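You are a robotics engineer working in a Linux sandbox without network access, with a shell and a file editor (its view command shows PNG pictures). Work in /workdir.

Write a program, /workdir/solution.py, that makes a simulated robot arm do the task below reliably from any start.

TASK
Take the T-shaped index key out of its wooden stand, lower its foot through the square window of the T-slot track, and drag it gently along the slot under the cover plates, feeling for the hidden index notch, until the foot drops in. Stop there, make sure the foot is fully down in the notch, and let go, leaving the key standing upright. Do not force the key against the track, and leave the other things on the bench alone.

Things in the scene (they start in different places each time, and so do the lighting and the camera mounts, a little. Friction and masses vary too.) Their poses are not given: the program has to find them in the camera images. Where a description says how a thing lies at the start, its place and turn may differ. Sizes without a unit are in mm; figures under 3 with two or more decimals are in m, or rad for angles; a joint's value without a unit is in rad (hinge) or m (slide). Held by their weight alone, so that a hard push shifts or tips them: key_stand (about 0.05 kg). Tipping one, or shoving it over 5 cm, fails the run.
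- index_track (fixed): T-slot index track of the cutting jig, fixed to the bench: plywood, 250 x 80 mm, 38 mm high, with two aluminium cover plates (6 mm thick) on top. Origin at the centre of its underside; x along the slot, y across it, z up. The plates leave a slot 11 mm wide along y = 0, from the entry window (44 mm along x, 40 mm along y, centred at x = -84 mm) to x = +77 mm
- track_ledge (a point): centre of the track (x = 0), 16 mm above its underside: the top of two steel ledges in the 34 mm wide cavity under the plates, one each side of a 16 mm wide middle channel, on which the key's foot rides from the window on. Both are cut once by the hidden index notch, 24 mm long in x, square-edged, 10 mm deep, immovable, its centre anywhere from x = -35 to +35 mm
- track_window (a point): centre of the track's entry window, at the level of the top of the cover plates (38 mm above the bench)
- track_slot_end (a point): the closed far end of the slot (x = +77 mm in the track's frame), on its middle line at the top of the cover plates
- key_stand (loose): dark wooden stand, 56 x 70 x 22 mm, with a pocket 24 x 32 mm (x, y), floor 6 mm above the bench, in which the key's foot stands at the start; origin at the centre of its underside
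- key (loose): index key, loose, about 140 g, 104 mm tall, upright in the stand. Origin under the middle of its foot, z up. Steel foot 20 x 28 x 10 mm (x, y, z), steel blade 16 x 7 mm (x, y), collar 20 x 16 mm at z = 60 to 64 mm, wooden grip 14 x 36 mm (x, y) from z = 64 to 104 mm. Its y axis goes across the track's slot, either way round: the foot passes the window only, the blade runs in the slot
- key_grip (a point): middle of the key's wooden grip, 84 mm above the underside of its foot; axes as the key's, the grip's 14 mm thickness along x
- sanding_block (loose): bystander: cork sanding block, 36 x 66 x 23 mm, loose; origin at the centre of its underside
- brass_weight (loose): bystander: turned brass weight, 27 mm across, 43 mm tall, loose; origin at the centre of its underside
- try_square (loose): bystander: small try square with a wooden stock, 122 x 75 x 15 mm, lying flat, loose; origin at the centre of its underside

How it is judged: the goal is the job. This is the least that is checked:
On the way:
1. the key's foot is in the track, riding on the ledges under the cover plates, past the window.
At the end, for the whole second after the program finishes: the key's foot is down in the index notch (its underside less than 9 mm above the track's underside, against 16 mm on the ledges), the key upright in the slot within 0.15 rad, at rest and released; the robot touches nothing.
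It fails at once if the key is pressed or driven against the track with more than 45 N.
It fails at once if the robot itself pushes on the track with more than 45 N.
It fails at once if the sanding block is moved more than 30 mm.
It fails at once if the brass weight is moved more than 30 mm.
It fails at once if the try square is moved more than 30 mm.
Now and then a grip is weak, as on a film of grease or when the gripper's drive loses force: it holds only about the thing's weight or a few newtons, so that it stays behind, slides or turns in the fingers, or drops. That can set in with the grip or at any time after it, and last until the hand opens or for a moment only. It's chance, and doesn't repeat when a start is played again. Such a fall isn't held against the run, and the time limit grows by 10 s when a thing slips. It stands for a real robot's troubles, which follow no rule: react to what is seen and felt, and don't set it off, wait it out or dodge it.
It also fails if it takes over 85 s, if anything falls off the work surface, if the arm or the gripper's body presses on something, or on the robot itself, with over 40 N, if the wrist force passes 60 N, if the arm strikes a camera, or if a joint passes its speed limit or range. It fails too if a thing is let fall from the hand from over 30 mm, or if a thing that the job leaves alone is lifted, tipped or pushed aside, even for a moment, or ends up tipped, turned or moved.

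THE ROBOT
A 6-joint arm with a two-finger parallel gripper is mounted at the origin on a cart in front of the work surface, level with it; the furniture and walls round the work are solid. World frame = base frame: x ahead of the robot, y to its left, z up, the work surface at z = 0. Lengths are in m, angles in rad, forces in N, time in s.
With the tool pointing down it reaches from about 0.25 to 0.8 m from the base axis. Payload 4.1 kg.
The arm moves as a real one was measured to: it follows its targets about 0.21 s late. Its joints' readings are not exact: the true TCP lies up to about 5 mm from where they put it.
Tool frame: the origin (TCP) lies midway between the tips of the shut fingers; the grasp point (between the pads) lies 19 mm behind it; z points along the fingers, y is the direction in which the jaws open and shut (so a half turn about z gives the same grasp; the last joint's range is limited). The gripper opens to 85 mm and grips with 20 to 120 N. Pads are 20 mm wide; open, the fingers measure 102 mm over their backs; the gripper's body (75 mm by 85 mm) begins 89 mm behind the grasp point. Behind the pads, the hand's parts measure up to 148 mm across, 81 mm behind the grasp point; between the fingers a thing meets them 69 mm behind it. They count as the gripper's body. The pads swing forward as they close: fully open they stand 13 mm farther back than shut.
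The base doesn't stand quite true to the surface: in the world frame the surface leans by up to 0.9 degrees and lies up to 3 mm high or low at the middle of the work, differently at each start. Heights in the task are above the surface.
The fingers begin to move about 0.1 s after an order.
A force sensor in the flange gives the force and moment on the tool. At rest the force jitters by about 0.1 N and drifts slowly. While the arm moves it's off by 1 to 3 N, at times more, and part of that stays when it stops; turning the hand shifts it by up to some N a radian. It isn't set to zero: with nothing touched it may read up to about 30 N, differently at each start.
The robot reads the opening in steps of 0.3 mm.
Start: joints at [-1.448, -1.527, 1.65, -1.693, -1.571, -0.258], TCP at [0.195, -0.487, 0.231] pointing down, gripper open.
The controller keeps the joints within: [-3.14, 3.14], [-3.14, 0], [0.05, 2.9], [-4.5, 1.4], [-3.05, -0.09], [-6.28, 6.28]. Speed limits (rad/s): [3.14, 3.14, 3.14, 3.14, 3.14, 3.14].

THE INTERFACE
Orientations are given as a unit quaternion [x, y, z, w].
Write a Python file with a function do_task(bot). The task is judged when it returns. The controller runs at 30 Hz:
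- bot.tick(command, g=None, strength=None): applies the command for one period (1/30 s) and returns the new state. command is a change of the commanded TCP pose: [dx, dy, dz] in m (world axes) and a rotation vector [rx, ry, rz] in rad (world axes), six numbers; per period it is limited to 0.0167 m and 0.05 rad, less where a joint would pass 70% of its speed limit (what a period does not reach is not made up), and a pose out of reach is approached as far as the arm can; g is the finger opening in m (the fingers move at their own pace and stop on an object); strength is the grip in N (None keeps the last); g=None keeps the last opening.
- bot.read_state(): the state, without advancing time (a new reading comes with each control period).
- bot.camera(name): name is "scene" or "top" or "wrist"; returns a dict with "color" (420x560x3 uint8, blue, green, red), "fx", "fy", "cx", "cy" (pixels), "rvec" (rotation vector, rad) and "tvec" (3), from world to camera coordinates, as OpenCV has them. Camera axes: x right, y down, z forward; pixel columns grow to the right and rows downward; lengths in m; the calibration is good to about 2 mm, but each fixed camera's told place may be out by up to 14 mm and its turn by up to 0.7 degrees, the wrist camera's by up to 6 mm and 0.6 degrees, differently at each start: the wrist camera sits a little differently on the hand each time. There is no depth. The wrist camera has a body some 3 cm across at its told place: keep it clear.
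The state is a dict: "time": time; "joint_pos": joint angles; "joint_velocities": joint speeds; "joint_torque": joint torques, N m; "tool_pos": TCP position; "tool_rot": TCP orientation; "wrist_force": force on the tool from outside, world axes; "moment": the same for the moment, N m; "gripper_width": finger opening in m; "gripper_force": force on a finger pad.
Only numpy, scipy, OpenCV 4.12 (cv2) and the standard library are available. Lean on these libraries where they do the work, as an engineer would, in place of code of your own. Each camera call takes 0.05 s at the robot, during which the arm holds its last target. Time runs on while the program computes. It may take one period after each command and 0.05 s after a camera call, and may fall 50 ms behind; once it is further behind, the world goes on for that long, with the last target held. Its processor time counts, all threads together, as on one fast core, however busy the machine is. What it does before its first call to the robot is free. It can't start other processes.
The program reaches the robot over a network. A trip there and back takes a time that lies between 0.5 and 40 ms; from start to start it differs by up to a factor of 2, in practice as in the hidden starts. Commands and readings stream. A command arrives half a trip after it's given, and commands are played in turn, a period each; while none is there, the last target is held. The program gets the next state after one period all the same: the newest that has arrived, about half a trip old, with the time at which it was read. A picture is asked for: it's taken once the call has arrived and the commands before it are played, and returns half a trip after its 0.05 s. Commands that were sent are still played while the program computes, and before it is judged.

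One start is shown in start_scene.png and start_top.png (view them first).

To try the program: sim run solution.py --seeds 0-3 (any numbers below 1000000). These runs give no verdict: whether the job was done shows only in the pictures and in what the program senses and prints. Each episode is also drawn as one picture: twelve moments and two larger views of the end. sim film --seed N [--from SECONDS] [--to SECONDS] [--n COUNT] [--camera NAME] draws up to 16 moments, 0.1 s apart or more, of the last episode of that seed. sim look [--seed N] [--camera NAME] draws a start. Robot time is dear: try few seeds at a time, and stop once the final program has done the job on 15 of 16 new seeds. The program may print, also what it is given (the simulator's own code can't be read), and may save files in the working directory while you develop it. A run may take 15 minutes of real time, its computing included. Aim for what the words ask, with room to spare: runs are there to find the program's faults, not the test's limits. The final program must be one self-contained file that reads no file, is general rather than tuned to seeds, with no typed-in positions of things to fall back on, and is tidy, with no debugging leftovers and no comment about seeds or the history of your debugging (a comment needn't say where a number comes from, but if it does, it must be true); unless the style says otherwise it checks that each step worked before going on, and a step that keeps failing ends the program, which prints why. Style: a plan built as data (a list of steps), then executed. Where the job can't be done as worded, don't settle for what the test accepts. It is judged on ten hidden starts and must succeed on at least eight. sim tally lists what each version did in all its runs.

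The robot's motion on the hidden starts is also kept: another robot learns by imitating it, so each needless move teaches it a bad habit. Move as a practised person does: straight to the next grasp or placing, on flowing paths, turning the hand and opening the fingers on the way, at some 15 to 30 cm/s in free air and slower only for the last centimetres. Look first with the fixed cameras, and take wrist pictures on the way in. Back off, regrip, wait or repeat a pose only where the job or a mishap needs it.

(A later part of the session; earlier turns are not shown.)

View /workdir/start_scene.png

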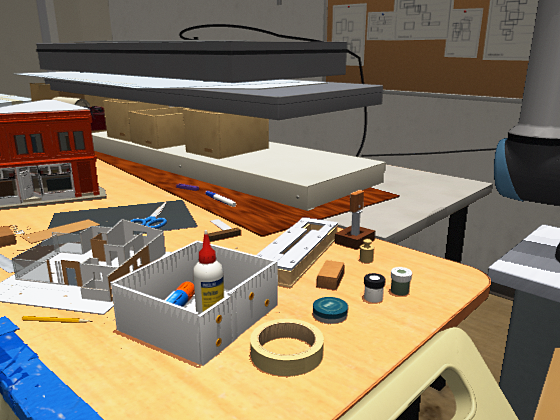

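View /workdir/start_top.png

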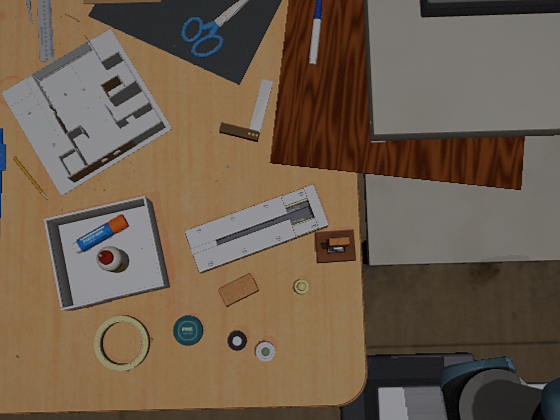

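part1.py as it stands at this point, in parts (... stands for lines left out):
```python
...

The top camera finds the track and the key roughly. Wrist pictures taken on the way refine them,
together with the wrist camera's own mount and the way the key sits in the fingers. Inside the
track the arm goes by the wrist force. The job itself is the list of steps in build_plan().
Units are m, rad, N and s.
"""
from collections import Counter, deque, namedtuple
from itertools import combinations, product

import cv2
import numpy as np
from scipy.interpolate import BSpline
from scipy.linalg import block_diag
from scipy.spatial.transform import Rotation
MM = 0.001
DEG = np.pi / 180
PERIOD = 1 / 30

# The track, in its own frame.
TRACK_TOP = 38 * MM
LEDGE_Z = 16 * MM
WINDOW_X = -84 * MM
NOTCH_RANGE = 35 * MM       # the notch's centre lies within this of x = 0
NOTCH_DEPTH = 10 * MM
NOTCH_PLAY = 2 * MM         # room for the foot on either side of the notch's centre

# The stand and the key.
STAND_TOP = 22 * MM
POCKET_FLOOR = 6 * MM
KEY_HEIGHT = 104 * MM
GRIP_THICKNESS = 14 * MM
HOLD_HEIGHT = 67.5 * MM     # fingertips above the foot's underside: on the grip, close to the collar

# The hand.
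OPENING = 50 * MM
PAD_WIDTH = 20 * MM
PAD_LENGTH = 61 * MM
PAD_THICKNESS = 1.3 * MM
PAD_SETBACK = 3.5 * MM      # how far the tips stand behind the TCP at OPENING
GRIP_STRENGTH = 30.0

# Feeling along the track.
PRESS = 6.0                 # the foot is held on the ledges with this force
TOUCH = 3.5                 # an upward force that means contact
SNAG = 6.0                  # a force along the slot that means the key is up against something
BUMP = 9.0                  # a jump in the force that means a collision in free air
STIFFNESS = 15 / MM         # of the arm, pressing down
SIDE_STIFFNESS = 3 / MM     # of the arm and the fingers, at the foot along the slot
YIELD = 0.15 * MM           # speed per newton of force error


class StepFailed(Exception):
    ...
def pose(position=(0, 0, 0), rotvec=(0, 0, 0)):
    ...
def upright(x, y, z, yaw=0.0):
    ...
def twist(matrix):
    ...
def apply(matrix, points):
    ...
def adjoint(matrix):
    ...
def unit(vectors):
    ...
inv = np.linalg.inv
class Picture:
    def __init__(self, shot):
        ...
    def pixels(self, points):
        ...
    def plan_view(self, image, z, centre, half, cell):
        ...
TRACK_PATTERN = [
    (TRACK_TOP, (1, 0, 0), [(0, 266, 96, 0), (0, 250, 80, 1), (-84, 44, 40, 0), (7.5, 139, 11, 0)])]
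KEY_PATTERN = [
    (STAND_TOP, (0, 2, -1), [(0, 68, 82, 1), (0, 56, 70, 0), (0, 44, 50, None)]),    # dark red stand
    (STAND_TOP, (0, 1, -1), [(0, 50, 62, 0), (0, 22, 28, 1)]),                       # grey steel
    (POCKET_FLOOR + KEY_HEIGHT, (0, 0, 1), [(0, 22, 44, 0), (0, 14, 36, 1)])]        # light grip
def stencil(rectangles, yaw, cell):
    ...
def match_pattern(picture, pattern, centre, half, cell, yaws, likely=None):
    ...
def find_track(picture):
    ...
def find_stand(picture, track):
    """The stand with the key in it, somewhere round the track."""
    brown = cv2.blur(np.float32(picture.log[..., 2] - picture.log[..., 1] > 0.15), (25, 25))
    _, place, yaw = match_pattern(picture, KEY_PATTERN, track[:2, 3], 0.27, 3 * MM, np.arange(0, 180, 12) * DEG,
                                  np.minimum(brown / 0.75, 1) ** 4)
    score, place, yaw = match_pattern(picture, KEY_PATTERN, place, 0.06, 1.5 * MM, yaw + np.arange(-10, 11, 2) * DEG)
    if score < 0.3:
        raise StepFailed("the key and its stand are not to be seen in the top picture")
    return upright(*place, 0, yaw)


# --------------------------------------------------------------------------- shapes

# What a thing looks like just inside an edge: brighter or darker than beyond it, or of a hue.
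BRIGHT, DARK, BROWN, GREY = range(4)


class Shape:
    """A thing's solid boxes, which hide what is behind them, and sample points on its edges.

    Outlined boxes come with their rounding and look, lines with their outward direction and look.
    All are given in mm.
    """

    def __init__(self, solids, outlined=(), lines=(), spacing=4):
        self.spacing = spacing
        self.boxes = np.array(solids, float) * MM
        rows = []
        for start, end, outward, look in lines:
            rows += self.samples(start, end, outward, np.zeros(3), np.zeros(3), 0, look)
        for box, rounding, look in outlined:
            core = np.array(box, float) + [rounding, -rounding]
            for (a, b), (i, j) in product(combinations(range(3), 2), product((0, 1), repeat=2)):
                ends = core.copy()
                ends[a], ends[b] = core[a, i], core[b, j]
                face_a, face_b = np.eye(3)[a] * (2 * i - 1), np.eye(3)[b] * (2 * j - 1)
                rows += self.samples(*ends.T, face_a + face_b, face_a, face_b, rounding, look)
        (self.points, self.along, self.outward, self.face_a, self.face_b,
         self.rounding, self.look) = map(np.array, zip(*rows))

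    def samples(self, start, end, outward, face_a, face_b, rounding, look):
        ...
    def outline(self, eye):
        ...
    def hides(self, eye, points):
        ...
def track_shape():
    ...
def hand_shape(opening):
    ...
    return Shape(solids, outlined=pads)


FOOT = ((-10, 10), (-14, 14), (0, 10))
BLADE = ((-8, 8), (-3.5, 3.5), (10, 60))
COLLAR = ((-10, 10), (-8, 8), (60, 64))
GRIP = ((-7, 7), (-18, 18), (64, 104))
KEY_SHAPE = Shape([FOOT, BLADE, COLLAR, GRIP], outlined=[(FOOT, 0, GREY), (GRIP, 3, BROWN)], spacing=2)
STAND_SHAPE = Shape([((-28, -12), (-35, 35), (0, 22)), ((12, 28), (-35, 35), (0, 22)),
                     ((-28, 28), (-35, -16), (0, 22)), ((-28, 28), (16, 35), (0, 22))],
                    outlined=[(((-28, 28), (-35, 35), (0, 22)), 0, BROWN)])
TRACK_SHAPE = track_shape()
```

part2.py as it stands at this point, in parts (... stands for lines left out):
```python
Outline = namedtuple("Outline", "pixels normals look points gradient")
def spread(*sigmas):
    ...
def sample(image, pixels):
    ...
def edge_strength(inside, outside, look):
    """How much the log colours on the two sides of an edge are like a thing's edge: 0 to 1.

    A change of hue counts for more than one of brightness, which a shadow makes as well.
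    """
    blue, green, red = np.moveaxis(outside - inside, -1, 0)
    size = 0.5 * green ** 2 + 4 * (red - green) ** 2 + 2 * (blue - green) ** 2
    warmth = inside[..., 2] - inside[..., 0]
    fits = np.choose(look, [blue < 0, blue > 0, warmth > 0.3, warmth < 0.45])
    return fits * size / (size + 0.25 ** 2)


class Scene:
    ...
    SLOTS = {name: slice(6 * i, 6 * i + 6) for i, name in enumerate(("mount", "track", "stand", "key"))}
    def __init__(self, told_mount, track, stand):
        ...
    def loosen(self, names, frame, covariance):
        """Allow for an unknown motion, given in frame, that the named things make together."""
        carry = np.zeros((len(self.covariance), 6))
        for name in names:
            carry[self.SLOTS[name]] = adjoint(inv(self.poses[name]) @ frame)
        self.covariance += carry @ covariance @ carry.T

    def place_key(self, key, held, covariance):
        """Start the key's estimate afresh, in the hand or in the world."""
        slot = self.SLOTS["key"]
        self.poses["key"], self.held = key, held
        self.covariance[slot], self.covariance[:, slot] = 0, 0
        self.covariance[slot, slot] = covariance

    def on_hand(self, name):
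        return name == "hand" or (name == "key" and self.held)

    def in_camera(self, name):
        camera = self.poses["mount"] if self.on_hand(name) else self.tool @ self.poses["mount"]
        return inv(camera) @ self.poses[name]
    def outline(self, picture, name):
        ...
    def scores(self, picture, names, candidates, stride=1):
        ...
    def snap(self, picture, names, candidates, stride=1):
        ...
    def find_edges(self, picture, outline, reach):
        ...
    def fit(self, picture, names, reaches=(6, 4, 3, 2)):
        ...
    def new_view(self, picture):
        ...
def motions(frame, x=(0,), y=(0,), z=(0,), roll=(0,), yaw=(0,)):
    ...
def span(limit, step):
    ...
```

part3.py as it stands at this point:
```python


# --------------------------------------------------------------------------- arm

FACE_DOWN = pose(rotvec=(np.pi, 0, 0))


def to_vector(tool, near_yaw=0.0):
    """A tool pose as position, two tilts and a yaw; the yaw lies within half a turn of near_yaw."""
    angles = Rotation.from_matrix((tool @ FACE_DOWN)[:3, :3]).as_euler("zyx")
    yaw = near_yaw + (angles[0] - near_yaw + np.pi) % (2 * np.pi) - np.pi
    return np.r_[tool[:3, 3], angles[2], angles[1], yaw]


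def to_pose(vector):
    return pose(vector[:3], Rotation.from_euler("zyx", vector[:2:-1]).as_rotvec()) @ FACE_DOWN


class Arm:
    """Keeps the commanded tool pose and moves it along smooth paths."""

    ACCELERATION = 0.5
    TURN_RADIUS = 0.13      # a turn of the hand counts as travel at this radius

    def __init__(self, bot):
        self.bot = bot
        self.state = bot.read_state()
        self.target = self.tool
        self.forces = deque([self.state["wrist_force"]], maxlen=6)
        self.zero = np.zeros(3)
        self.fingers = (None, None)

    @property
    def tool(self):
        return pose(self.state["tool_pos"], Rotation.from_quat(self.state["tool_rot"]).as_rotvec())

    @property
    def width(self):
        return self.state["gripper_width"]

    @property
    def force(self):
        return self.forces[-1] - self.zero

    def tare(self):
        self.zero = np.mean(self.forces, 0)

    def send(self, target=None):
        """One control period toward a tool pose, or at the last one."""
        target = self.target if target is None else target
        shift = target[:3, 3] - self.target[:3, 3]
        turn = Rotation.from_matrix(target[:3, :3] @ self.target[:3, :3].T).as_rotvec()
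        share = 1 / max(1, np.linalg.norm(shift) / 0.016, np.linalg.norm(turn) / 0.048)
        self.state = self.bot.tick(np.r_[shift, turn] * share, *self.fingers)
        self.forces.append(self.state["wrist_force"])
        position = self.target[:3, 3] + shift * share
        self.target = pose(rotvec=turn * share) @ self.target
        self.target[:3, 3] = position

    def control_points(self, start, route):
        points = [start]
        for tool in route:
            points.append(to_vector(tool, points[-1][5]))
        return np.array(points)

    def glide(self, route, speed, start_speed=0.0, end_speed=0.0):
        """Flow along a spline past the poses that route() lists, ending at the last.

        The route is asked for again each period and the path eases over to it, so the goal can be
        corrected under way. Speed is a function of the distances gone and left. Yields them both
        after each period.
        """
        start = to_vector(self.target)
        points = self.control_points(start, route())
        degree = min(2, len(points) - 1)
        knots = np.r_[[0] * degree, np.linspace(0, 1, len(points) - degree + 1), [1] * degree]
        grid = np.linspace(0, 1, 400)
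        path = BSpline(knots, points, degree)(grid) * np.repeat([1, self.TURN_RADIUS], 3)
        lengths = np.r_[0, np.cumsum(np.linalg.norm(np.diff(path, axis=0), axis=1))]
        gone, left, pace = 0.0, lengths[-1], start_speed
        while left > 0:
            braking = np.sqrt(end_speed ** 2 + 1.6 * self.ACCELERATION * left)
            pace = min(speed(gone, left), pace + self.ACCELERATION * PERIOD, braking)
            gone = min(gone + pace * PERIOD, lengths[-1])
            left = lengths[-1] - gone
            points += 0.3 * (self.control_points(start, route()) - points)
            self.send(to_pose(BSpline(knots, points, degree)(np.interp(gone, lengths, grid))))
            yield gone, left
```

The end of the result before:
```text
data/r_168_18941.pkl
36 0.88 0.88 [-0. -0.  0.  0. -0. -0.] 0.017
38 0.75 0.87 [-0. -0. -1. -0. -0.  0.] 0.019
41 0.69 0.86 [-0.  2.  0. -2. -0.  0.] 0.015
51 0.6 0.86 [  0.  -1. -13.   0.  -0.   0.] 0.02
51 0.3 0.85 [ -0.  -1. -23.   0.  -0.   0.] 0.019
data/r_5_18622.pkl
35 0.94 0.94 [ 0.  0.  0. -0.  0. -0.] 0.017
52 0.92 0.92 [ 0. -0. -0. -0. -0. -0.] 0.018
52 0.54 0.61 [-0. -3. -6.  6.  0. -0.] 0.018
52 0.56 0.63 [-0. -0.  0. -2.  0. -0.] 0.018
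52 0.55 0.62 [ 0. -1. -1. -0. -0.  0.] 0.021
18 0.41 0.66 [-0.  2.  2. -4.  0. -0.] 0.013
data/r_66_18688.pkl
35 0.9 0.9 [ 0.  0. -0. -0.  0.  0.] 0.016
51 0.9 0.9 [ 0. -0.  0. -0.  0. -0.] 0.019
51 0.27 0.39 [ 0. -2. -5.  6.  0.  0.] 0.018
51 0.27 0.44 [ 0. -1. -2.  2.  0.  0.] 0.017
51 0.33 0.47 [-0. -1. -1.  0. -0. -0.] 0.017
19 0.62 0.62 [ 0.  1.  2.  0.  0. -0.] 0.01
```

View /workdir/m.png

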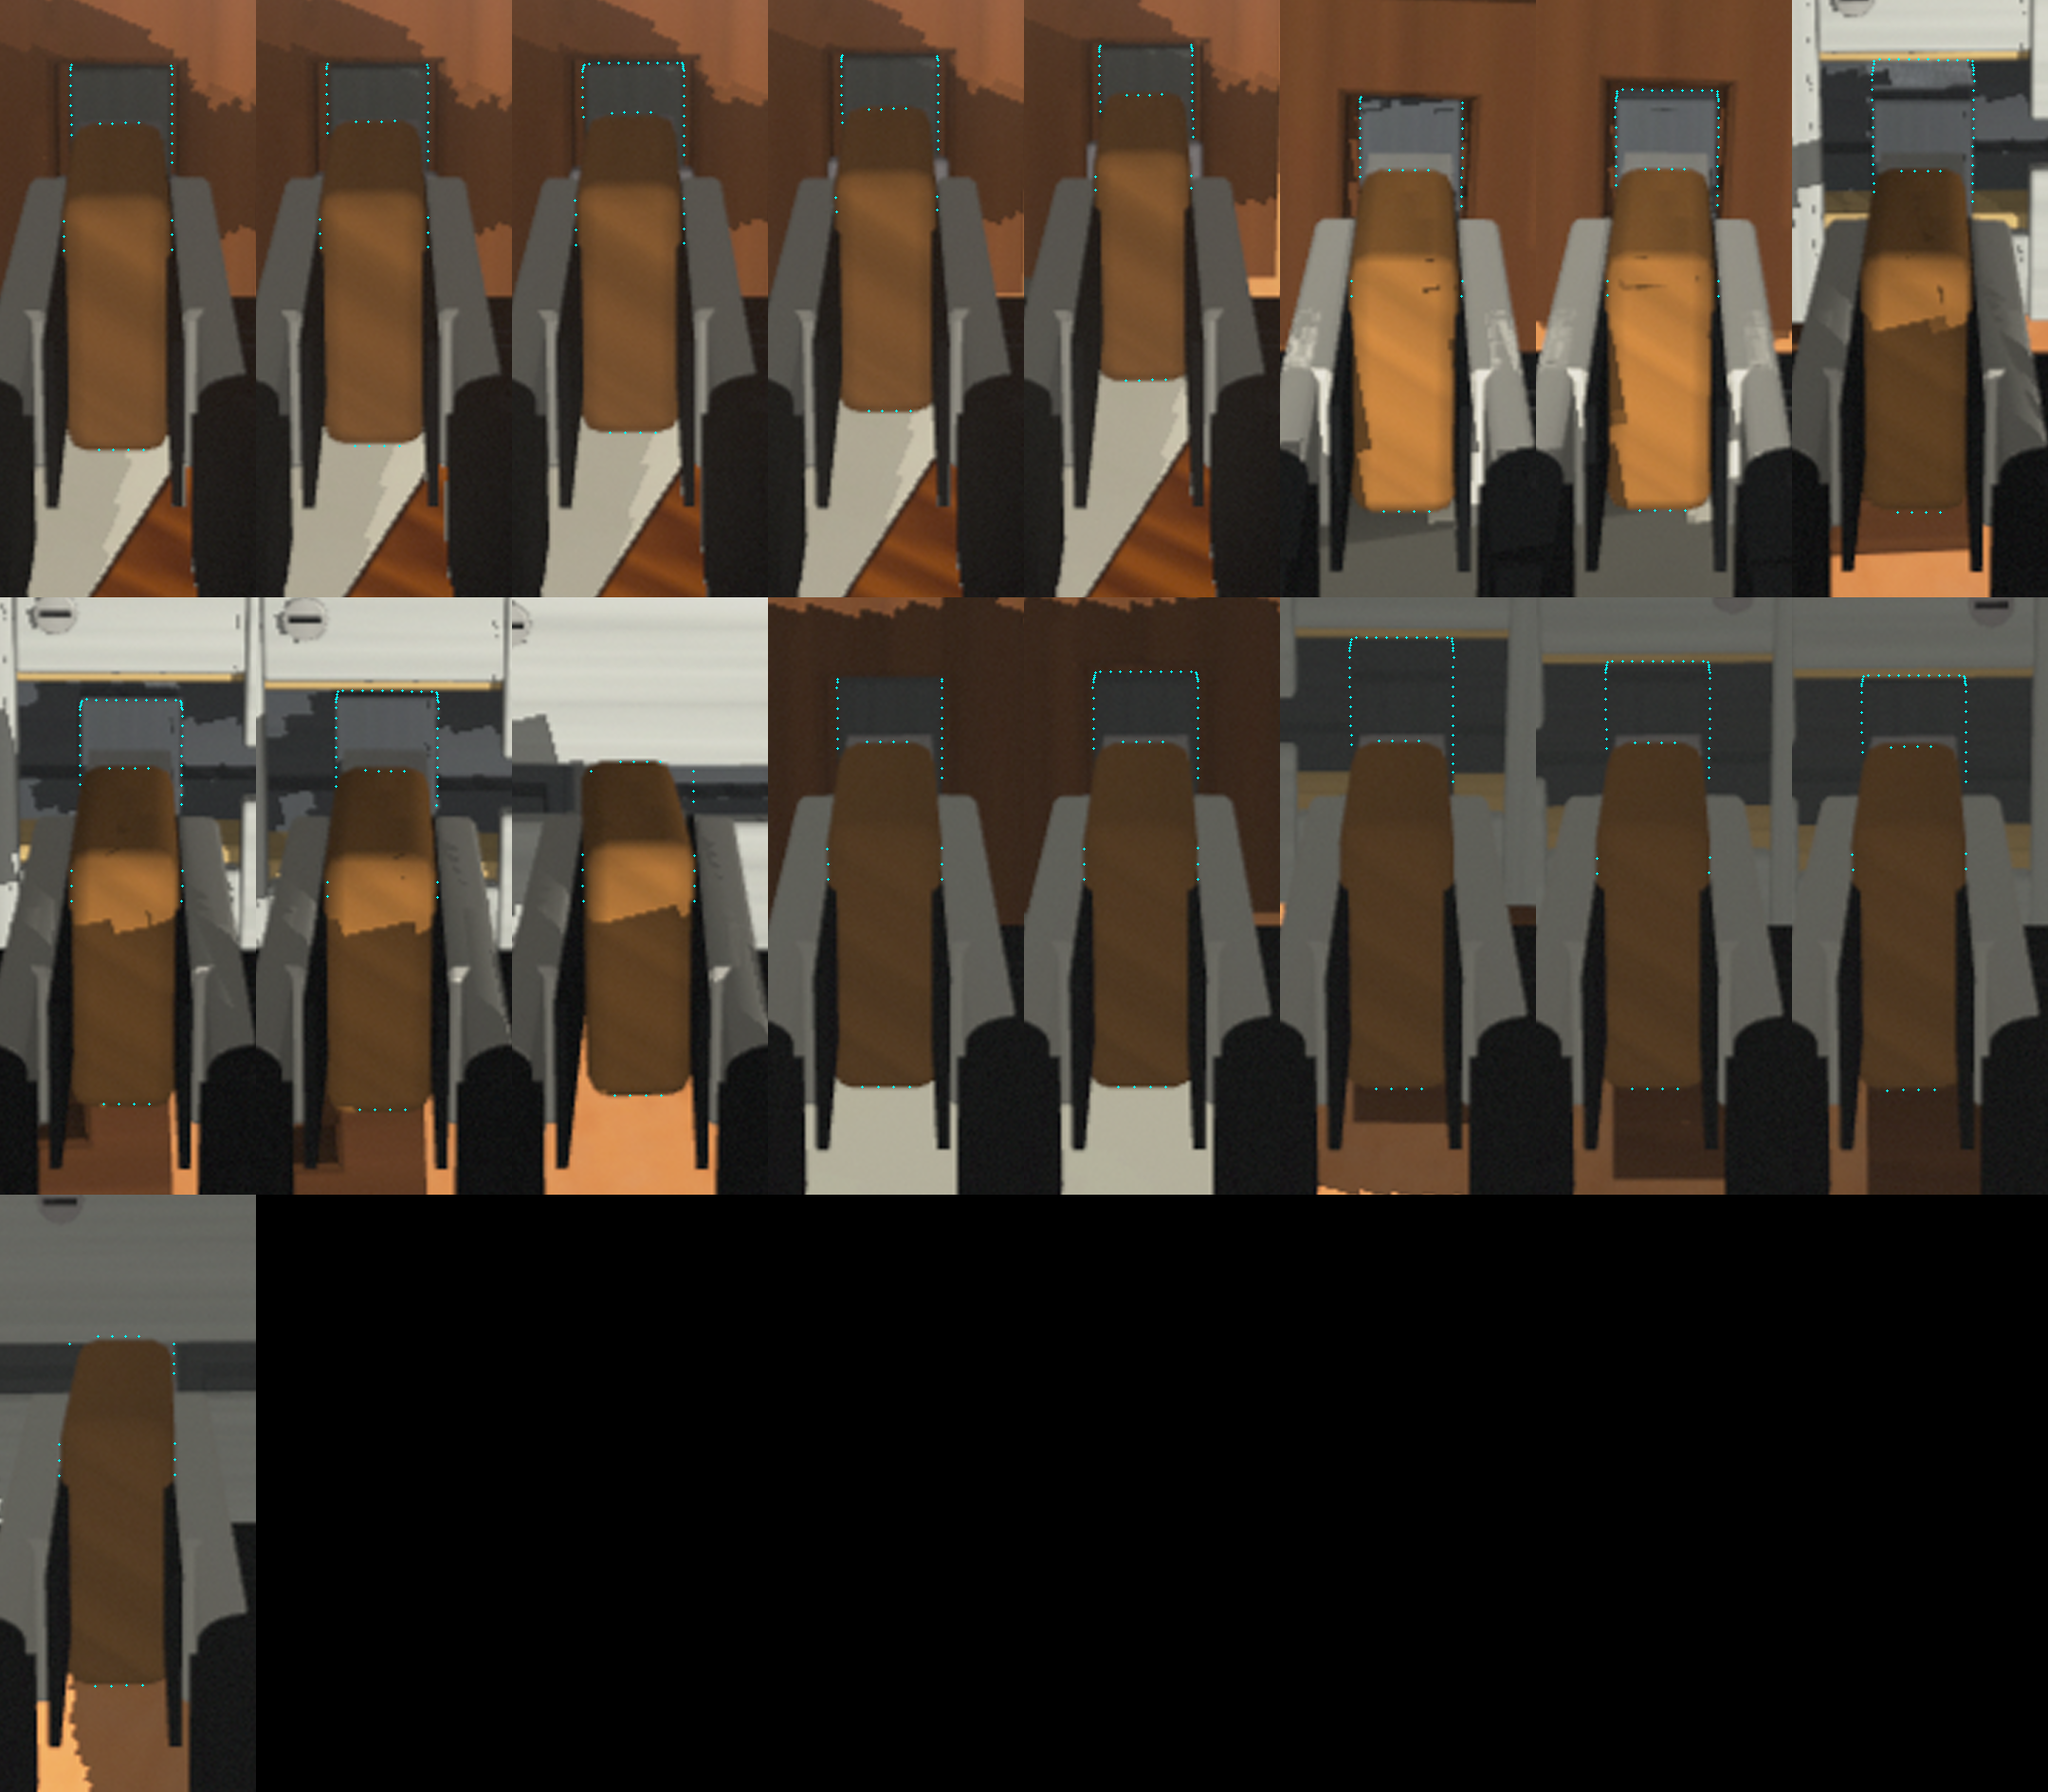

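```bash
cd /workdir; python3 - <<'E'
s=open('part1.py').read()
s=s.replace('''KEY_SHAPE = Shape([FOOT, BLADE, COLLAR, GRIP], outlined=[(FOOT, 0, GREY), (GRIP, 3, BROWN)], spacing=2)
''','''KEY_SHAPE = Shape([FOOT, BLADE, COLLAR, GRIP], outlined=[(GRIP, 3, BROWN)], spacing=2)
HELD_KEY_SHAPE = Shape([FOOT, BLADE, COLLAR, GRIP], outlined=[(GRIP, 3, BROWN)], spacing=1.5, axes=[0])
''')
s=s.replace("lines=(), spacing=4):","lines=(), spacing=4, axes=(0, 1, 2)):")
s=s.replace('''            for (a, b), (i, j) in product(combinations(range(3), 2), product((0, 1), repeat=2)):
''','''            for axis, i, j in product(axes, (0, 1), (0, 1)):
                a, b = (axis + 1) % 3, (axis + 2) % 3
''').replace("import combinations, product","import product")
s=s.replace("All are given in mm.","All are given in mm. Of a box, only the edges that run along the given axes are used.")
s=s.replace("or of a hue.\nBRIGHT, DARK, BROWN, GREY = range(4)","or brown.\nBRIGHT, DARK, BROWN = range(3)")
s=s.replace("PRESS = 6.0 ","PRESS = 7.0 ").replace("SNAG = 6.0","SNAG = 7.0").replace("BUMP = 9.0 ","BUMP = 10.0")
s=s.replace("GRIP_THICKNESS = 14 * MM\n","KEY_WEIGHT = 1.4\nGRIP_THICKNESS = 14 * MM\n")
s=s.replace("NOTCH_DEPTH = 10 * MM","NOTCH_FLOOR = 6 * MM")
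open('part1.py','w').write(s)
s=open('part2.py').read()
s=s.replace('''    warmth = inside[..., 2] - inside[..., 0]
    fits = np.choose(look, [blue < 0, blue > 0, warmth > 0.3, warmth < 0.45])''','''    fits = np.choose(look, [blue < 0, blue > 0, inside[..., 2] - inside[..., 0] > 0.3])''')
a=s.index('    def place_key');b=s.index('    def on_hand')
s=s[:a]+'''    def hold_key(self, in_hand):
        self.poses["key"], self.held = in_hand, True
        self.shapes.update(key=HELD_KEY_SHAPE, hand=hand_shape(GRIP_THICKNESS))

    def stand_key(self, key):
        """Start the key's estimate afresh: it stands upright somewhere near this pose."""
        slot = self.SLOTS["key"]
        self.poses["key"], self.held = key, False
        self.shapes.update(key=KEY_SHAPE, hand=hand_shape(OPENING))
        self.covariance[slot], self.covariance[:, slot] = 0, 0
        self.covariance[slot, slot] = spread(3, 3, 2, 0.1, 0.1, 5)

'''+s[b:]
open('part2.py','w').write(s)

s=open('part3.py').read()
s=s.replace('''    def control_points(''','''    def wait(self, seconds):
        for _ in range(round(seconds / PERIOD)):
            self.send()

    def control_points(''')
s=s.replace("speed, start_speed=0.0, end_speed=0.0):","speed, end_speed=0.0):").replace("lengths[-1], start_speed\n        while left > 0:","lengths[-1], 0.0\n        change = 0.0\n        while left > 0 or np.abs(change).max() > MM:")
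s=s.replace("            points += 0.3 * (self.control_points(start, route()) - points)\n","            change = (self.control_points(start, route()) - points) * weights\n            points += 0.3 * change / weights\n")
s=s.replace("        path = BSpline(knots, points, degree)(grid) * np.repeat([1, self.TURN_RADIUS], 3)","        weights = np.repeat([1, self.TURN_RADIUS], 3)\n        path = BSpline(knots, points, degree)(grid) * weights")
s=s.replace('''            yield gone, left
''','''            if np.linalg.norm(self.forces[-1] - self.forces[0]) > BUMP:
                self.send(self.tool)
                self.wait(0.3)
                raise StepFailed("the hand or the key ran into something")
            yield left

    def move(self, route, speed):
        for _ in self.glide(lambda: route, lambda left: speed):
            pass
''').replace("speed(gone, left)","speed(left)").replace('''Speed is a function of the distances gone and left. Yields them both
        after each period.''','''Speed is a function of the distance left, which is yielded after
        each period.''')
open('part3.py','w').write(s)
E
cat > part4.py <<'E'


# --------------------------------------------------------------------------- the job

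GRASP = upright(0, 0, HOLD_HEIGHT, np.pi / 2) @ FACE_DOWN      # the tool in the key's frame
CARRY_Z = TRACK_TOP + 20 * MM
SUPPORTS = (0.0, POCKET_FLOOR, LEDGE_Z, STAND_TOP, TRACK_TOP)  # heights the key can stand at


def raised(matrix, height):
    return upright(0, 0, height) @ matrix


class Job:
    """What the steps share, and the small skills that several of them use."""

    def __init__(self, bot):
        self.bot = bot
        self.arm = Arm(bot)
        self.scene = None
        self.origin = None      # where the key stood when it was gripped
        self.slipped = False    # the key has moved in the fingers since then
        self.direction = 1      # of the search along the slot
        self.notch_x = None

    @property
    def track(self):
        return self.scene.poses["track"]

    def key(self, tool=None):
        """The key's pose in the world; if it is held, with the tool at the given or the present pose."""
        if not self.scene.held:
            return self.scene.poses["key"]
        return (self.arm.tool if tool is None else tool) @ self.scene.poses["key"]

    def foot(self, tool=None):
        """The middle of the foot's underside in the track's frame."""
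        return (inv(self.track) @ self.key(tool))[:3, 3]

    def in_track(self):
        x, y, z = self.foot()
        return -0.106 < x < 0.077 and abs(y) < 6 * MM and z < LEDGE_Z + 5 * MM

    def in_notch(self):
        return self.in_track() and self.foot()[2] < NOTCH_FLOOR + 3 * MM

    def on_track(self, x, y, z):
        """A pose of the key on the track, lined up with it by the smaller turn."""
        along = (inv(self.track) @ self.key())[0, 0] >= 0
        return self.track @ upright(x, y, z, 0 if along else np.pi)

    def hand_for(self, key):
        return key @ inv(self.scene.poses["key"])

    def hand_is_empty(self):
        return self.arm.width < GRIP_THICKNESS / 2

    def grip_is_weak(self):
        return self.arm.state["gripper_force"] < 0.65 * GRIP_STRENGTH

    def check_hold(self):
        if self.hand_is_empty():
            raise StepFailed("the key has slipped out of the fingers")
        if self.arm.width > GRIP_THICKNESS + 4 * MM:
            raise StepFailed("the key has twisted the fingers open")

    def picture(self):
        picture = Picture(self.bot.camera("wrist"))
        self.scene.new_view(picture)
        return picture

    def watch_held_key(self):
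        """Refine the track, and see from the ends of the grip whether the key has slid or turned."""
        picture, scene = self.picture(), self.scene
        scene.fit(picture, ["track"], (4, 2))
        pivot = inv(GRASP) @ upright(0, 0, (HOLD_HEIGHT + KEY_HEIGHT) / 2)
        slides, turns = np.arange(-36, 4), span(15, 1.5)
        places = motions(pivot, y=span(0.5, 0.5), z=slides, roll=turns) @ inv(GRASP)
        turn = np.tile(turns, 3 * len(slides))
        slide = np.tile(np.repeat(slides, len(turns)), 3)
        scores = scene.scores(picture, ["key"], places @ inv(scene.poses["key"]))
        best = np.argmax(scores - 0.004 * abs(slide) - 0.03 * abs(turn))
        if self.slipped or slide[best] < -3 or abs(turn[best]) > 2:
            scene.hold_key(places[best])
            self.slipped = True

    def locate_key(self, guess, reach, heights):
        """Look for the key standing within reach (mm) of a guessed pose, at one of some heights."""
        picture, scene = self.picture(), self.scene
        scene.fit(picture, ["track"], (6, 3, 2))
        local = inv(self.track) @ guess
        yaw, found = np.arctan2(local[1, 0], local[0, 0]), []
        for height in heights:
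            key = self.track @ upright(*local[:2, 3], height, yaw)
            scene.stand_key(key)
            for turn in span(reach, 4):
                scene.poses["key"] = key @ upright(0, 0, 0, turn * DEG)
                score = scene.snap(picture, ["key"], motions(key, span(reach, 1), span(reach, 1)), stride=2)
                found.append((score, scene.poses["key"]))
        scene.stand_key(max(found, key=lambda match: match[0])[1])
        scene.fit(picture, ["key"], (4, 3, 2))
        return scene.seen["key"] > 0.55

    def fly_over(self, place, end_speed=0.0):
        """Lift the key clear and bring it over a place(), just above the level of the cover plates."""
        start = self.key(self.arm.target)

        def at_height(key, z):
            return self.hand_for(raised(key, z - (inv(self.track) @ key)[2, 3]))

        halfway_up = (self.foot(self.arm.target)[2] + CARRY_Z) / 2
        return self.arm.glide(lambda: [at_height(start, halfway_up), at_height(start, CARRY_Z),
                                       at_height(place(), CARRY_Z), at_height(place(), TRACK_TOP + 5 * MM)],
                              lambda left: min(0.2, 0.03 + 2.5 * left), end_speed)

    def touch_down(self, place, top_speed=0.03):
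        """Lower the foot to a place until it bears; returns how far above the place that was, or None."""
        arm = self.arm
        offset = twist(inv(place) @ self.key(arm.target))
        while arm.force[2] < TOUCH:
            if offset[2] < -4 * MM:
                return None
            height = offset[2] - min(top_speed, 0.004 + 1.5 * max(offset[2] - 2 * MM, 0)) * PERIOD
            offset *= 0.8
            offset[2] = height
            arm.send(self.hand_for(place @ pose(offset[:3], offset[3:])))
            self.check_hold()
        arm.send(raised(arm.target, arm.tool[2, 3] - arm.target[2, 3] - PRESS / STIFFNESS))
        return (inv(place) @ self.key())[2, 3]

    def open_hand(self):
        """Take the load off the key and open the fingers until they are clear of it."""
        arm = self.arm
        self.scene.stand_key(self.key())
        arm.fingers = (OPENING, GRIP_STRENGTH)
        arm.send(arm.tool)
        for _ in range(30):
            if arm.width > OPENING - 15 * MM:
                return
            arm.send()
        raise StepFailed("the fingers do not open")


# --------------------------------------------------------------------------- steps

def survey(job):
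    """Find the track and the stand from above."""
    told_mount = inv(job.arm.tool) @ Picture(job.bot.camera("wrist")).pose
    top = Picture(job.bot.camera("top"))
    track = find_track(top)
    stand = find_stand(top, track)
    if (inv(stand) @ track)[1, 3] < 0:      # of the two grasps, take the one with the camera over the track
        stand = stand @ upright(0, 0, 0, np.pi)
    job.scene = Scene(told_mount, track, stand)


def approach(job):
    """Sweep over to the key and down astride its grip, correcting from two wrist pictures."""
    arm, scene = job.arm, job.scene
    things = ["track", "stand", "key"]
    start = to_vector(arm.target)
    yaw = np.arctan2(*(job.key() @ GRASP)[1::-1, 0])

    def route():
        grasp = job.key() @ GRASP
        above = to_vector(raised(grasp, 0.14), yaw)
        return [*(to_pose(start + share * (above - start)) for share in (0.4, 0.8, 1)), raised(grasp, 0.05), grasp]

    def first_look():
        picture = job.picture()
        scene.fit(picture, ["hand"], (16, 10, 6, 3))
        scene.snap(picture, things, motions(scene.poses["stand"], span(32, 2), span(32, 2)), stride=2)
        scene.snap(picture, things[1:], motions(scene.poses["stand"], span(5, 1), span(5, 1), yaw=span(8, 2)), stride=2)
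        scene.fit(picture, things + ["hand"])

    def second_look():
        scene.fit(job.picture(), things + ["hand"])

    arm.fingers = (OPENING, GRIP_STRENGTH)
    looks = deque([(0.125, first_look), (0.045, second_look)])
    for left in arm.glide(route, lambda left: min(0.3, 0.04 + 1.4 * left)):
        if looks and left < looks[0][0]:
            looks.popleft()[1]()
            if scene.seen["key"] < 0.4:
                raise StepFailed("the wrist camera does not show the key where it was expected")


def grip(job):
    arm = job.arm
    arm.fingers = (0.0, GRIP_STRENGTH)
    arm.wait(0.2)
    arm.tare()
    arm.zero[2] -= KEY_WEIGHT
    for _ in range(30):
        arm.send()
        if not job.grip_is_weak():
            break
    arm.wait(0.1)
    job.origin, job.slipped = job.key(), False
    job.scene.hold_key(inv(GRASP))
    job.check_hold()
    if job.grip_is_weak():
        raise StepFailed("the grip is weak")


def carry(job):
    """Lift the key out and turn it on the way to the window, watching it in the fingers."""
    arm = job.arm
    looks = deque([0.12, 0.012])
    lifted = False
    for left in job.fly_over(lambda: job.on_track(WINDOW_X, 0, LEDGE_Z), end_speed=0.03):
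        job.check_hold()
        if not lifted:
            if (inv(job.origin) @ job.key())[2, 3] > 6 * MM:
                job.watch_held_key()
                lifted = True
            if job.slipped or job.grip_is_weak():
                raise StepFailed("the grip does not hold the key")
        elif looks and left < looks[0]:
            looks.popleft()
            job.watch_held_key()
    if job.scene.seen["track"] < 0.5:
        raise StepFailed("the wrist camera does not show the track where it was expected")
    arm.tare()


def lower(job):
    """Put the foot on the ledges: through the window, or where it is if it is in the track already."""
    x = job.foot()[0] if job.in_track() else WINDOW_X
    height = job.touch_down(job.on_track(x, 0, LEDGE_Z))
    if height is None:
        raise StepFailed("the ledges were not felt")
    if height > 3 * MM:
        raise StepFailed(f"the foot was stopped {height / MM:.0f} mm above the ledges")
    if job.slipped:
        raise StepFailed("the key has shifted in the fingers")


def drag(job):
    """Slide the foot along the ledges under a light press until their support is gone."""
    arm, way = job.arm, job.direction
    foot, speed = job.foot(arm.target), 0.0
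    notch_reach = NOTCH_RANGE + NOTCH_PLAY + 3 * MM
    while way * foot[0] < notch_reach + 3 * MM:
        to_range = max(-notch_reach - way * foot[0], 0)
        speed = min(speed + 0.1 * PERIOD, 0.014 + 2 * to_range, 0.03)
        along, across, up = arm.force @ job.track[:3, :3]
        sideways = across - np.clip(across, -2, 2)
        foot += np.array([way * speed, 2 * YIELD * sideways, YIELD * (up - PRESS)]) * PERIOD
        arm.send(job.hand_for(job.on_track(*foot)))
        job.check_hold()

        along, across, up = arm.force @ job.track[:3, :3]
        x = job.foot()[0]
        if abs(x) < notch_reach and up < 0.35 * PRESS:
            job.notch_x = x + way * (NOTCH_PLAY - speed * PERIOD)
            return
        if way * along < -SNAG and abs(x) < notch_reach + SNAG / SIDE_STIFFNESS:     # the notch's far wall
            job.notch_x = x - way * (NOTCH_PLAY + SNAG / SIDE_STIFFNESS)
            return
        if way * along < -SNAG or max(abs(across), up) > 3 * PRESS:
            arm.send(arm.tool)
            raise StepFailed(f"the key snags in the track at x = {x / MM:.0f} mm")
    job.direction = -way
    raise StepFailed("no notch was felt along the slot")


def seat(job):
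    """Press the foot down to the notch's floor and make sure by eye that the key went with the hand."""
    x, y, _ = job.foot(job.arm.target)
    height = job.touch_down(job.on_track(x if job.notch_x is None else job.notch_x, y, NOTCH_FLOOR), top_speed=0.008)
    job.watch_held_key()
    if height is None or not job.in_notch():
        raise StepFailed(f"the foot is not seated: it stands {job.foot()[2] / MM:.0f} mm up")


def let_go(job):
    """Open the fingers, rise clear of the key and see that it stands in the notch."""
    arm = job.arm
    job.open_hand()
    key = job.key()
    arm.move([raised(key @ GRASP, 0.06)], 0.15)
    if not job.locate_key(key, 4, (NOTCH_FLOOR, LEDGE_Z)) or not job.in_notch():
        raise StepFailed("the key is not seen standing in the notch")


def set_down(job):
    """After a mishap, give a key that is still in the hand something flat to stand on."""
    arm = job.arm
    if not job.scene.held or job.hand_is_empty():
        return
    arm.wait(0.3)
    job.watch_held_key()
    if job.in_track():
        x, y, z = job.foot()
        if x > WINDOW_X + 5 * MM and not job.in_notch():       # away from what stopped it, and from the notch's brink
            back = max(x - job.direction * 16 * MM, WINDOW_X)
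            arm.move([job.hand_for(job.on_track(back, y, z))], 0.02)
            arm.wait(0.2)
    elif np.linalg.norm((inv(job.origin) @ job.key())[:2, 3]) < 5 * MM:
        if (inv(job.origin) @ job.key())[2, 3] > 2 * MM:
            arm.tare()
            job.touch_down(job.origin)
    else:
        plates = job.on_track(WINDOW_X + 40 * MM, 0, TRACK_TOP)
        for _ in job.fly_over(lambda: plates):
            job.check_hold()
        arm.tare()
        job.touch_down(plates)


def find_key(job):
    """Open the hand and look for the key: first between the fingers, then from higher up."""
    arm = job.arm
    job.open_hand()
    guess = job.key()
    arm.wait(0.2)
    below = [z for z in SUPPORTS if z < job.foot()[2] + 4 * MM] or SUPPORTS
    if job.locate_key(guess, 8, below):
        return
    clear = TRACK_TOP + KEY_HEIGHT + 10 * MM - (inv(job.track) @ arm.target)[2, 3]
    arm.move([raised(arm.target, max(clear, 0))], 0.15)
    arm.wait(0.3)
    if not job.locate_key(guess, 32, below):
        job.scene.stand_key(guess)
        raise StepFailed("no upright key is to be seen; it may have fallen over")


def close_in(job):
    """Bring the open fingers astride the grip again, over its top if they are not beside it."""
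    arm = job.arm
    grasp = job.key() @ GRASP
    offset = (inv(grasp) @ arm.target)[:3, 3]
    if np.linalg.norm(offset[:2]) < 10 * MM:
        arm.move([raised(grasp, -offset[2] / 2), grasp], 0.08)
        return
    above = raised(grasp, 0.06)
    looks = deque([0.035])
    start = raised(arm.target, max(above[2, 3] - arm.target[2, 3], 0))
    for left in arm.glide(lambda: [start, raised(job.key() @ GRASP, 0.06), raised(job.key() @ GRASP, 0.04),
                                   job.key() @ GRASP], lambda left: min(0.15, 0.04 + 1.4 * left)):
        if looks and left < looks[0]:
            looks.popleft()
            job.scene.fit(job.picture(), ["track", "key"])


# --------------------------------------------------------------------------- plan

# A step is skipped unless needed(job). When it fails, its recovery steps are run and the plan
# goes on from the step named by resume (by default the same one), until its tries are used up.
Step = namedtuple("Step", "name action needed tries recovery resume", defaults=(lambda job: True, 2, (), None))


def build_plan():
    def unseated(job):
        return not job.in_notch()

    find_again = [Step("find the key again", find_key),
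                  Step("close in on the key", close_in, unseated)]
    regrip = [Step("set the key down", set_down), *find_again]
    return [
        Step("survey the bench", survey),
        Step("approach the key", approach, recovery=find_again, resume="grip the key"),
        Step("grip the key", grip, unseated, tries=4, recovery=find_again),
        Step("carry it to the window", carry, lambda job: not job.in_track(), 4, regrip, "grip the key"),
        Step("lower it onto the ledges", lower, unseated, 4, regrip, "grip the key"),
        Step("drag it to the notch", drag, unseated, 4, regrip, "grip the key"),
        Step("seat it", seat, lambda job: job.scene.held, tries=6, resume="drag it to the notch"),
        Step("let go", let_go, recovery=find_again, resume="grip the key"),
    ]


def execute(plan, job):
    names = [step.name for step in plan]
    queue, failures = deque(plan), Counter()
    while queue:
        step = queue.popleft()
        try:
            if step.needed(job):
                step.action(job)
        except StepFailed as reason:
            failures[step.name] += 1
            if failures[step.name] >= step.tries:
                print(f"Giving up: could not {step.name}: {reason}.")
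                return
            print(f"Could not {step.name}: {reason}. Trying again.")
            if step.name in names:
                queue = deque([*step.recovery, *plan[names.index(step.resume or step.name):]])
            else:
                queue.appendleft(step)
    print(f"The key stands in the notch, at x = {job.foot()[0] / MM:.0f} mm along the track.")


def do_task(bot):
    cv2.setNumThreads(1)
    execute(build_plan(), Job(bot))
E
cat > dbg.py <<'E'

_U=np.repeat([MM,DEG],3)
_plan=build_plan
def _wrap(st):
    def act(job):
        t=job.arm.state['time'];n=len(job.bot.log);job.bot.step=st.name;job.bot.n0=n
        try: st.action(job)
        finally:
            F=np.array([l[2]['wrist_force'] for l in job.bot.log[n:]]+[job.arm.zero])-job.arm.zero
            G=[l[2]['gripper_force'] for l in job.bot.log[n:]] or [0]
            if job.scene: print(f"  {t:5.1f} {st.name[:14]:14} foot",job.foot()/MM,'F',abs(F@job.track[:3,:3]).max(0).round(1),'pad',round(min(G)),{k:round(float(v),2) for k,v in job.scene.seen.items()})
            job.bot.notes.append(('step',st.name,n,job.track if job.scene else None,job.arm.zero.copy()))
    return st._replace(action=act,recovery=[_wrap(r) for r in st.recovery])
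def build_plan(): return [_wrap(s) for s in _plan()]
def _note(name):
    f=getattr(Job,name)
    def g(job,*a):
        r=f(job,*a);sc=job.scene;job.bot.notes.append((len(job.bot.pics)-1,dict(sc.poses),sc.held,sc.tool))
        if sc.held and job.slipped: print('      slip',round(job.arm.state['time'],2),twist(GRASP@sc.poses['key'])/_U)
        return r
    setattr(Job,name,g)
_note('watch_held_key');_note('locate_key')
E
cat > mk.sh <<'E'
cat part1.py part2.py part3.py part4.py > solution.py; cat solution.py dbg.py rec.py $1 > dev.py
E
sh mk.sh; sim run dev.py --seeds 4-7
```

```text
seed 4: ran (17.22 s, 0.3 s of it while the program computed)
  peaks (forces smoothed over 0.04 s; joint_speed as a share of its limit): {'wrist_N': 6.06, 'joint_speed': 0.36}
  printed:
        0.0 survey the ben foot [-162.95   -3.81    6.  ] F [0. 0. 0.] pad 0 {}
        0.0 approach the k foot [-166.41   -4.59    6.03] F [ 4.7 17.3  7. ] pad 0 {'hand': 0.95, 'track': 1.0, 'stand': 0.98, 'key': 0.85}
        5.0 grip the key   foot [-166.4    -4.93    6.53] F [1.1 0.7 8.3] pad 0 {'hand': 0.95, 'track': 1.0, 'stand': 0.98, 'key': 0.85}
        5.5 carry it to th foot [-86.3    0.27  48.16] F [2.5 3.9 7.6] pad 32 {'hand': 0.95, 'track': 0.99, 'stand': 0.98, 'key': 0.85}
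        7.5 lower it onto  foot [-84.02  -0.11  16.77] F [1.3 1.2 6.3] pad 32 {'hand': 0.95, 'track': 0.99, 'stand': 0.98, 'key': 0.85}
        9.6 drag it to the foot [-18.47  -0.23  16.36] F [2.3 1.2 8.2] pad 32 {'hand': 0.95, 'track': 0.99, 'stand': 0.98, 'key': 0.85}
       13.1 seat it        foot [-16.66  -0.45   6.72] F [0.8 0.7 5. ] pad 32 {'hand': 0.95, 'track': 0.94, 'stand': 0.98, 'key': 0.85}
       14.8 let go         foot [-16.35  -0.76   6.57] F [0.9 1.6 7.3] pad 0 {'hand': 0.95, 'track': 0.95, 'stand': 0.98, 'key': 1.0}
    The key stands in the notch, at x = -16 mm along the track.
    data/r_168_19207.pkl
seed 5: ran (19.57 s, 0.34 s of it while the program computed)
  peaks (forces smoothed over 0.04 s; joint_speed as a share of its limit): {'wrist_N': 8.43, 'joint_speed': 0.43}
  printed:
        0.0 survey the ben foot [-153.88   70.04    6.  ] F [0. 0. 0.] pad 0 {}
        0.0 approach the k foot [-154.82   69.9     6.  ] F [22.6  5.6  4.7] pad 0 {'hand': 0.99, 'track': 1.0, 'stand': 0.98, 'key': 0.72}
        4.9 grip the key   foot [-154.71   69.61    6.49] F [1.  1.2 9.5] pad 0 {'hand': 0.99, 'track': 1.0, 'stand': 0.98, 'key': 0.72}
        5.4 carry it to th foot [-154.87   70.12    7.68] F [ 1.8  1.4 10.1] pad 33 {'hand': 0.99, 'track': 1.0, 'stand': 0.98, 'key': 0.72}
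    Could not carry it to the window: the hand or the key ran into something. Trying again.
        5.9 set the key do foot [-154.85   70.15    6.79] F [0.7 1.1 0.2] pad 33 {'hand': 0.99, 'track': 1.0, 'stand': 0.98, 'key': 0.72}
        6.2 find the key a foot [-154.57   70.5     6.63] F [0.7 1.1 1.7] pad 0 {'hand': 0.99, 'track': 1.0, 'stand': 0.98, 'key': 0.95}
        6.8 close in on th foot [-154.57   70.5     6.63] F [0.6 1.2 1.8] pad 0 {'hand': 0.99, 'track': 1.0, 'stand': 0.98, 'key': 0.95}
        7.0 grip the key   foot [-154.52   70.29    6.79] F [0.5 0.5 3.9] pad 0 {'hand': 0.99, 'track': 1.0, 'stand': 0.98, 'key': 0.95}
        7.5 carry it to th foot [-86.25   2.45  48.91] F [3.4 2.8 3. ] pad 33 {'hand': 0.99, 'track': 0.99, 'stand': 0.98, 'key': 0.95}
        9.5 lower it onto  foot [-84.01  -0.08  17.03] F [1.2 1.  5.6] pad 33 {'hand': 0.99, 'track': 0.99, 'stand': 0.98, 'key': 0.95}
       11.6 drag it to the foot [-12.52  -0.1   16.59] F [2.4 1.3 8.6] pad 32 {'hand': 0.99, 'track': 0.99, 'stand': 0.98, 'key': 0.95}
       15.5 seat it        foot [-10.62  -0.24   7.24] F [1.5 1.3 6.6] pad 32 {'hand': 0.99, 'track': 0.96, 'stand': 0.98, 'key': 0.95}
       17.1 let go         foot [-10.8   -0.55   6.6 ] F [1.8 2.5 9. ] pad 0 {'hand': 0.99, 'track': 0.98, 'stand': 0.98, 'key': 1.0}
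    The key stands in the notch, at x = -11 mm along the track.
    data/r_29_19207.pkl
seed 6: ran (21.13 s, 0.44 s of it while the program computed)
  peaks (forces smoothed over 0.04 s; joint_speed as a share of its limit): {'wrist_N': 8.37, 'joint_speed': 0.41}
  printed:
        0.0 survey the ben foot [-119.28   76.8     6.  ] F [0. 0. 0.] pad 0 {}
        0.0 approach the k foot [-120.38   74.34    6.1 ] F [21.1 10.6  4.1] pad 0 {'hand': 1.0, 'track': 1.0, 'stand': 1.0, 'key': 1.0}
        5.1 grip the key   foot [-120.36   73.97    6.63] F [ 1.   1.9 10.6] pad 0 {'hand': 1.0, 'track': 1.0, 'stand': 1.0, 'key': 1.0}
        5.6 carry it to th foot [-120.4    74.61    7.87] F [ 0.9  2.  11.1] pad 35 {'hand': 1.0, 'track': 1.0, 'stand': 1.0, 'key': 1.0}
    Could not carry it to the window: the hand or the key ran into something. Trying again.
        6.1 set the key do foot [-120.26   74.64    7.  ] F [1.1 0.9 0.8] pad 35 {'hand': 1.0, 'track': 1.0, 'stand': 1.0, 'key': 1.0}
        6.4 find the key a foot [-120.41   74.64    6.26] F [1.  0.7 2. ] pad 0 {'hand': 1.0, 'track': 1.0, 'stand': 1.0, 'key': 1.0}
        7.0 close in on th foot [-120.41   74.64    6.26] F [1.1 0.7 1.7] pad 0 {'hand': 1.0, 'track': 1.0, 'stand': 1.0, 'key': 1.0}
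        7.2 grip the key   foot [-120.39   74.44    6.43] F [0.8 0.7 3.8] pad 0 {'hand': 1.0, 'track': 1.0, 'stand': 1.0, 'key': 1.0}
        7.7 carry it to th foot [-85.27   2.77  48.59] F [1.8 6.2 3.9] pad 34 {'hand': 1.0, 'track': 1.0, 'stand': 1.0, 'key': 1.0}
        9.7 lower it onto  foot [-83.99  -0.05  16.39] F [1.9 1.4 5. ] pad 34 {'hand': 1.0, 'track': 1.0, 'stand': 1.0, 'key': 1.0}
       11.9 drag it to the foot [ 5.91 -0.17 16.13] F [2.  1.3 8.2] pad 34 {'hand': 1.0, 'track': 1.0, 'stand': 1.0, 'key': 1.0}
       17.1 seat it        foot [ 7.6  -0.08  6.6 ] F [1.1 1.1 4.9] pad 34 {'hand': 1.0, 'track': 0.91, 'stand': 1.0, 'key': 1.0}
       18.7 let go         foot [ 7.4  -0.17  6.1 ] F [1.1 1.9 7. ] pad 0 {'hand': 1.0, 'track': 0.97, 'stand': 1.0, 'key': 0.97}
    The key stands in the notch, at x = 7 mm along the track.
    data/r_70_19212.pkl
seed 7: ran (17.43 s, 0.35 s of it while the program computed)
  peaks (forces smoothed over 0.04 s; joint_speed as a share of its limit): {'wrist_N': 7.62, 'joint_speed': 0.31}
  printed:
        0.0 survey the ben foot [-174.61  -42.6     6.  ] F [0. 0. 0.] pad 0 {}
        0.0 approach the k foot [-175.03  -47.27    6.01] F [17.2  6.7  3.9] pad 0 {'hand': 0.93, 'track': 1.0, 'stand': 0.99, 'key': 1.0}
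        5.0 grip the key   foot [-174.94  -47.6     6.52] F [0.6 0.9 7. ] pad 0 {'hand': 0.93, 'track': 1.0, 'stand': 0.99, 'key': 1.0}
        5.5 carry it to th foot [-86.16  -1.01  48.08] F [1.9 3.7 7.3] pad 32 {'hand': 0.93, 'track': 1.0, 'stand': 0.99, 'key': 1.0}
        7.5 lower it onto  foot [-83.92  -0.14  16.69] F [1.5 1.2 6.4] pad 32 {'hand': 0.93, 'track': 1.0, 'stand': 0.99, 'key': 1.0}
        9.6 drag it to the foot [-15.62  -0.24  16.46] F [3.3 2.1 8.5] pad 32 {'hand': 0.93, 'track': 1.0, 'stand': 0.99, 'key': 1.0}
       13.3 seat it        foot [-13.68  -0.41   6.93] F [2.6 1.3 6.5] pad 32 {'hand': 0.93, 'track': 0.93, 'stand': 0.99, 'key': 1.0}
       15.0 let go         foot [-14.04  -0.29   6.24] F [2.7 1.5 7.7] pad 0 {'hand': 0.93, 'track': 0.94, 'stand': 0.99, 'key': 1.0}
    The key stands in the notch, at x = -14 mm along the track.
    data/r_39_19206.pkl
seed 4 drawn, picture: /workdir/pics/film_12_4.png
seed 5 drawn, picture: /workdir/pics/film_12_5.png
seed 6 drawn, picture: /workdir/pics/film_12_6.png
seed 7 drawn, picture: /workdir/pics/film_12_7.png
4 run
```

```bash
cd /workdir; python3 - <<'E'
s=open('part3.py').read()
s=s.replace("if np.linalg.norm(self.forces[-1] - self.forces[0]) > BUMP:","if min(np.linalg.norm(self.forces[-1] - self.forces[0]), np.linalg.norm(self.force)) > BUMP:")
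s=s.replace("        self.zero = np.zeros(3)\n","        self.zero = self.forces[0].copy()\n")
open('part3.py','w').write(s)
s=open('part4.py').read()
s=s.replace('''    arm.fingers = (0.0, GRIP_STRENGTH)
    arm.wait(0.2)
''','''    arm.wait(0.1)       # the arm lags: let it arrive before the pads touch
    arm.fingers = (0.0, GRIP_STRENGTH)
    arm.wait(0.2)
''').replace("min(0.3, 0.04 + 1.4 * left)","min(0.3, 0.025 + 1.9 * left)")
open('part4.py','w').write(s)
E
sh mk.sh
```

View /workdir/pics/film_12_7.png

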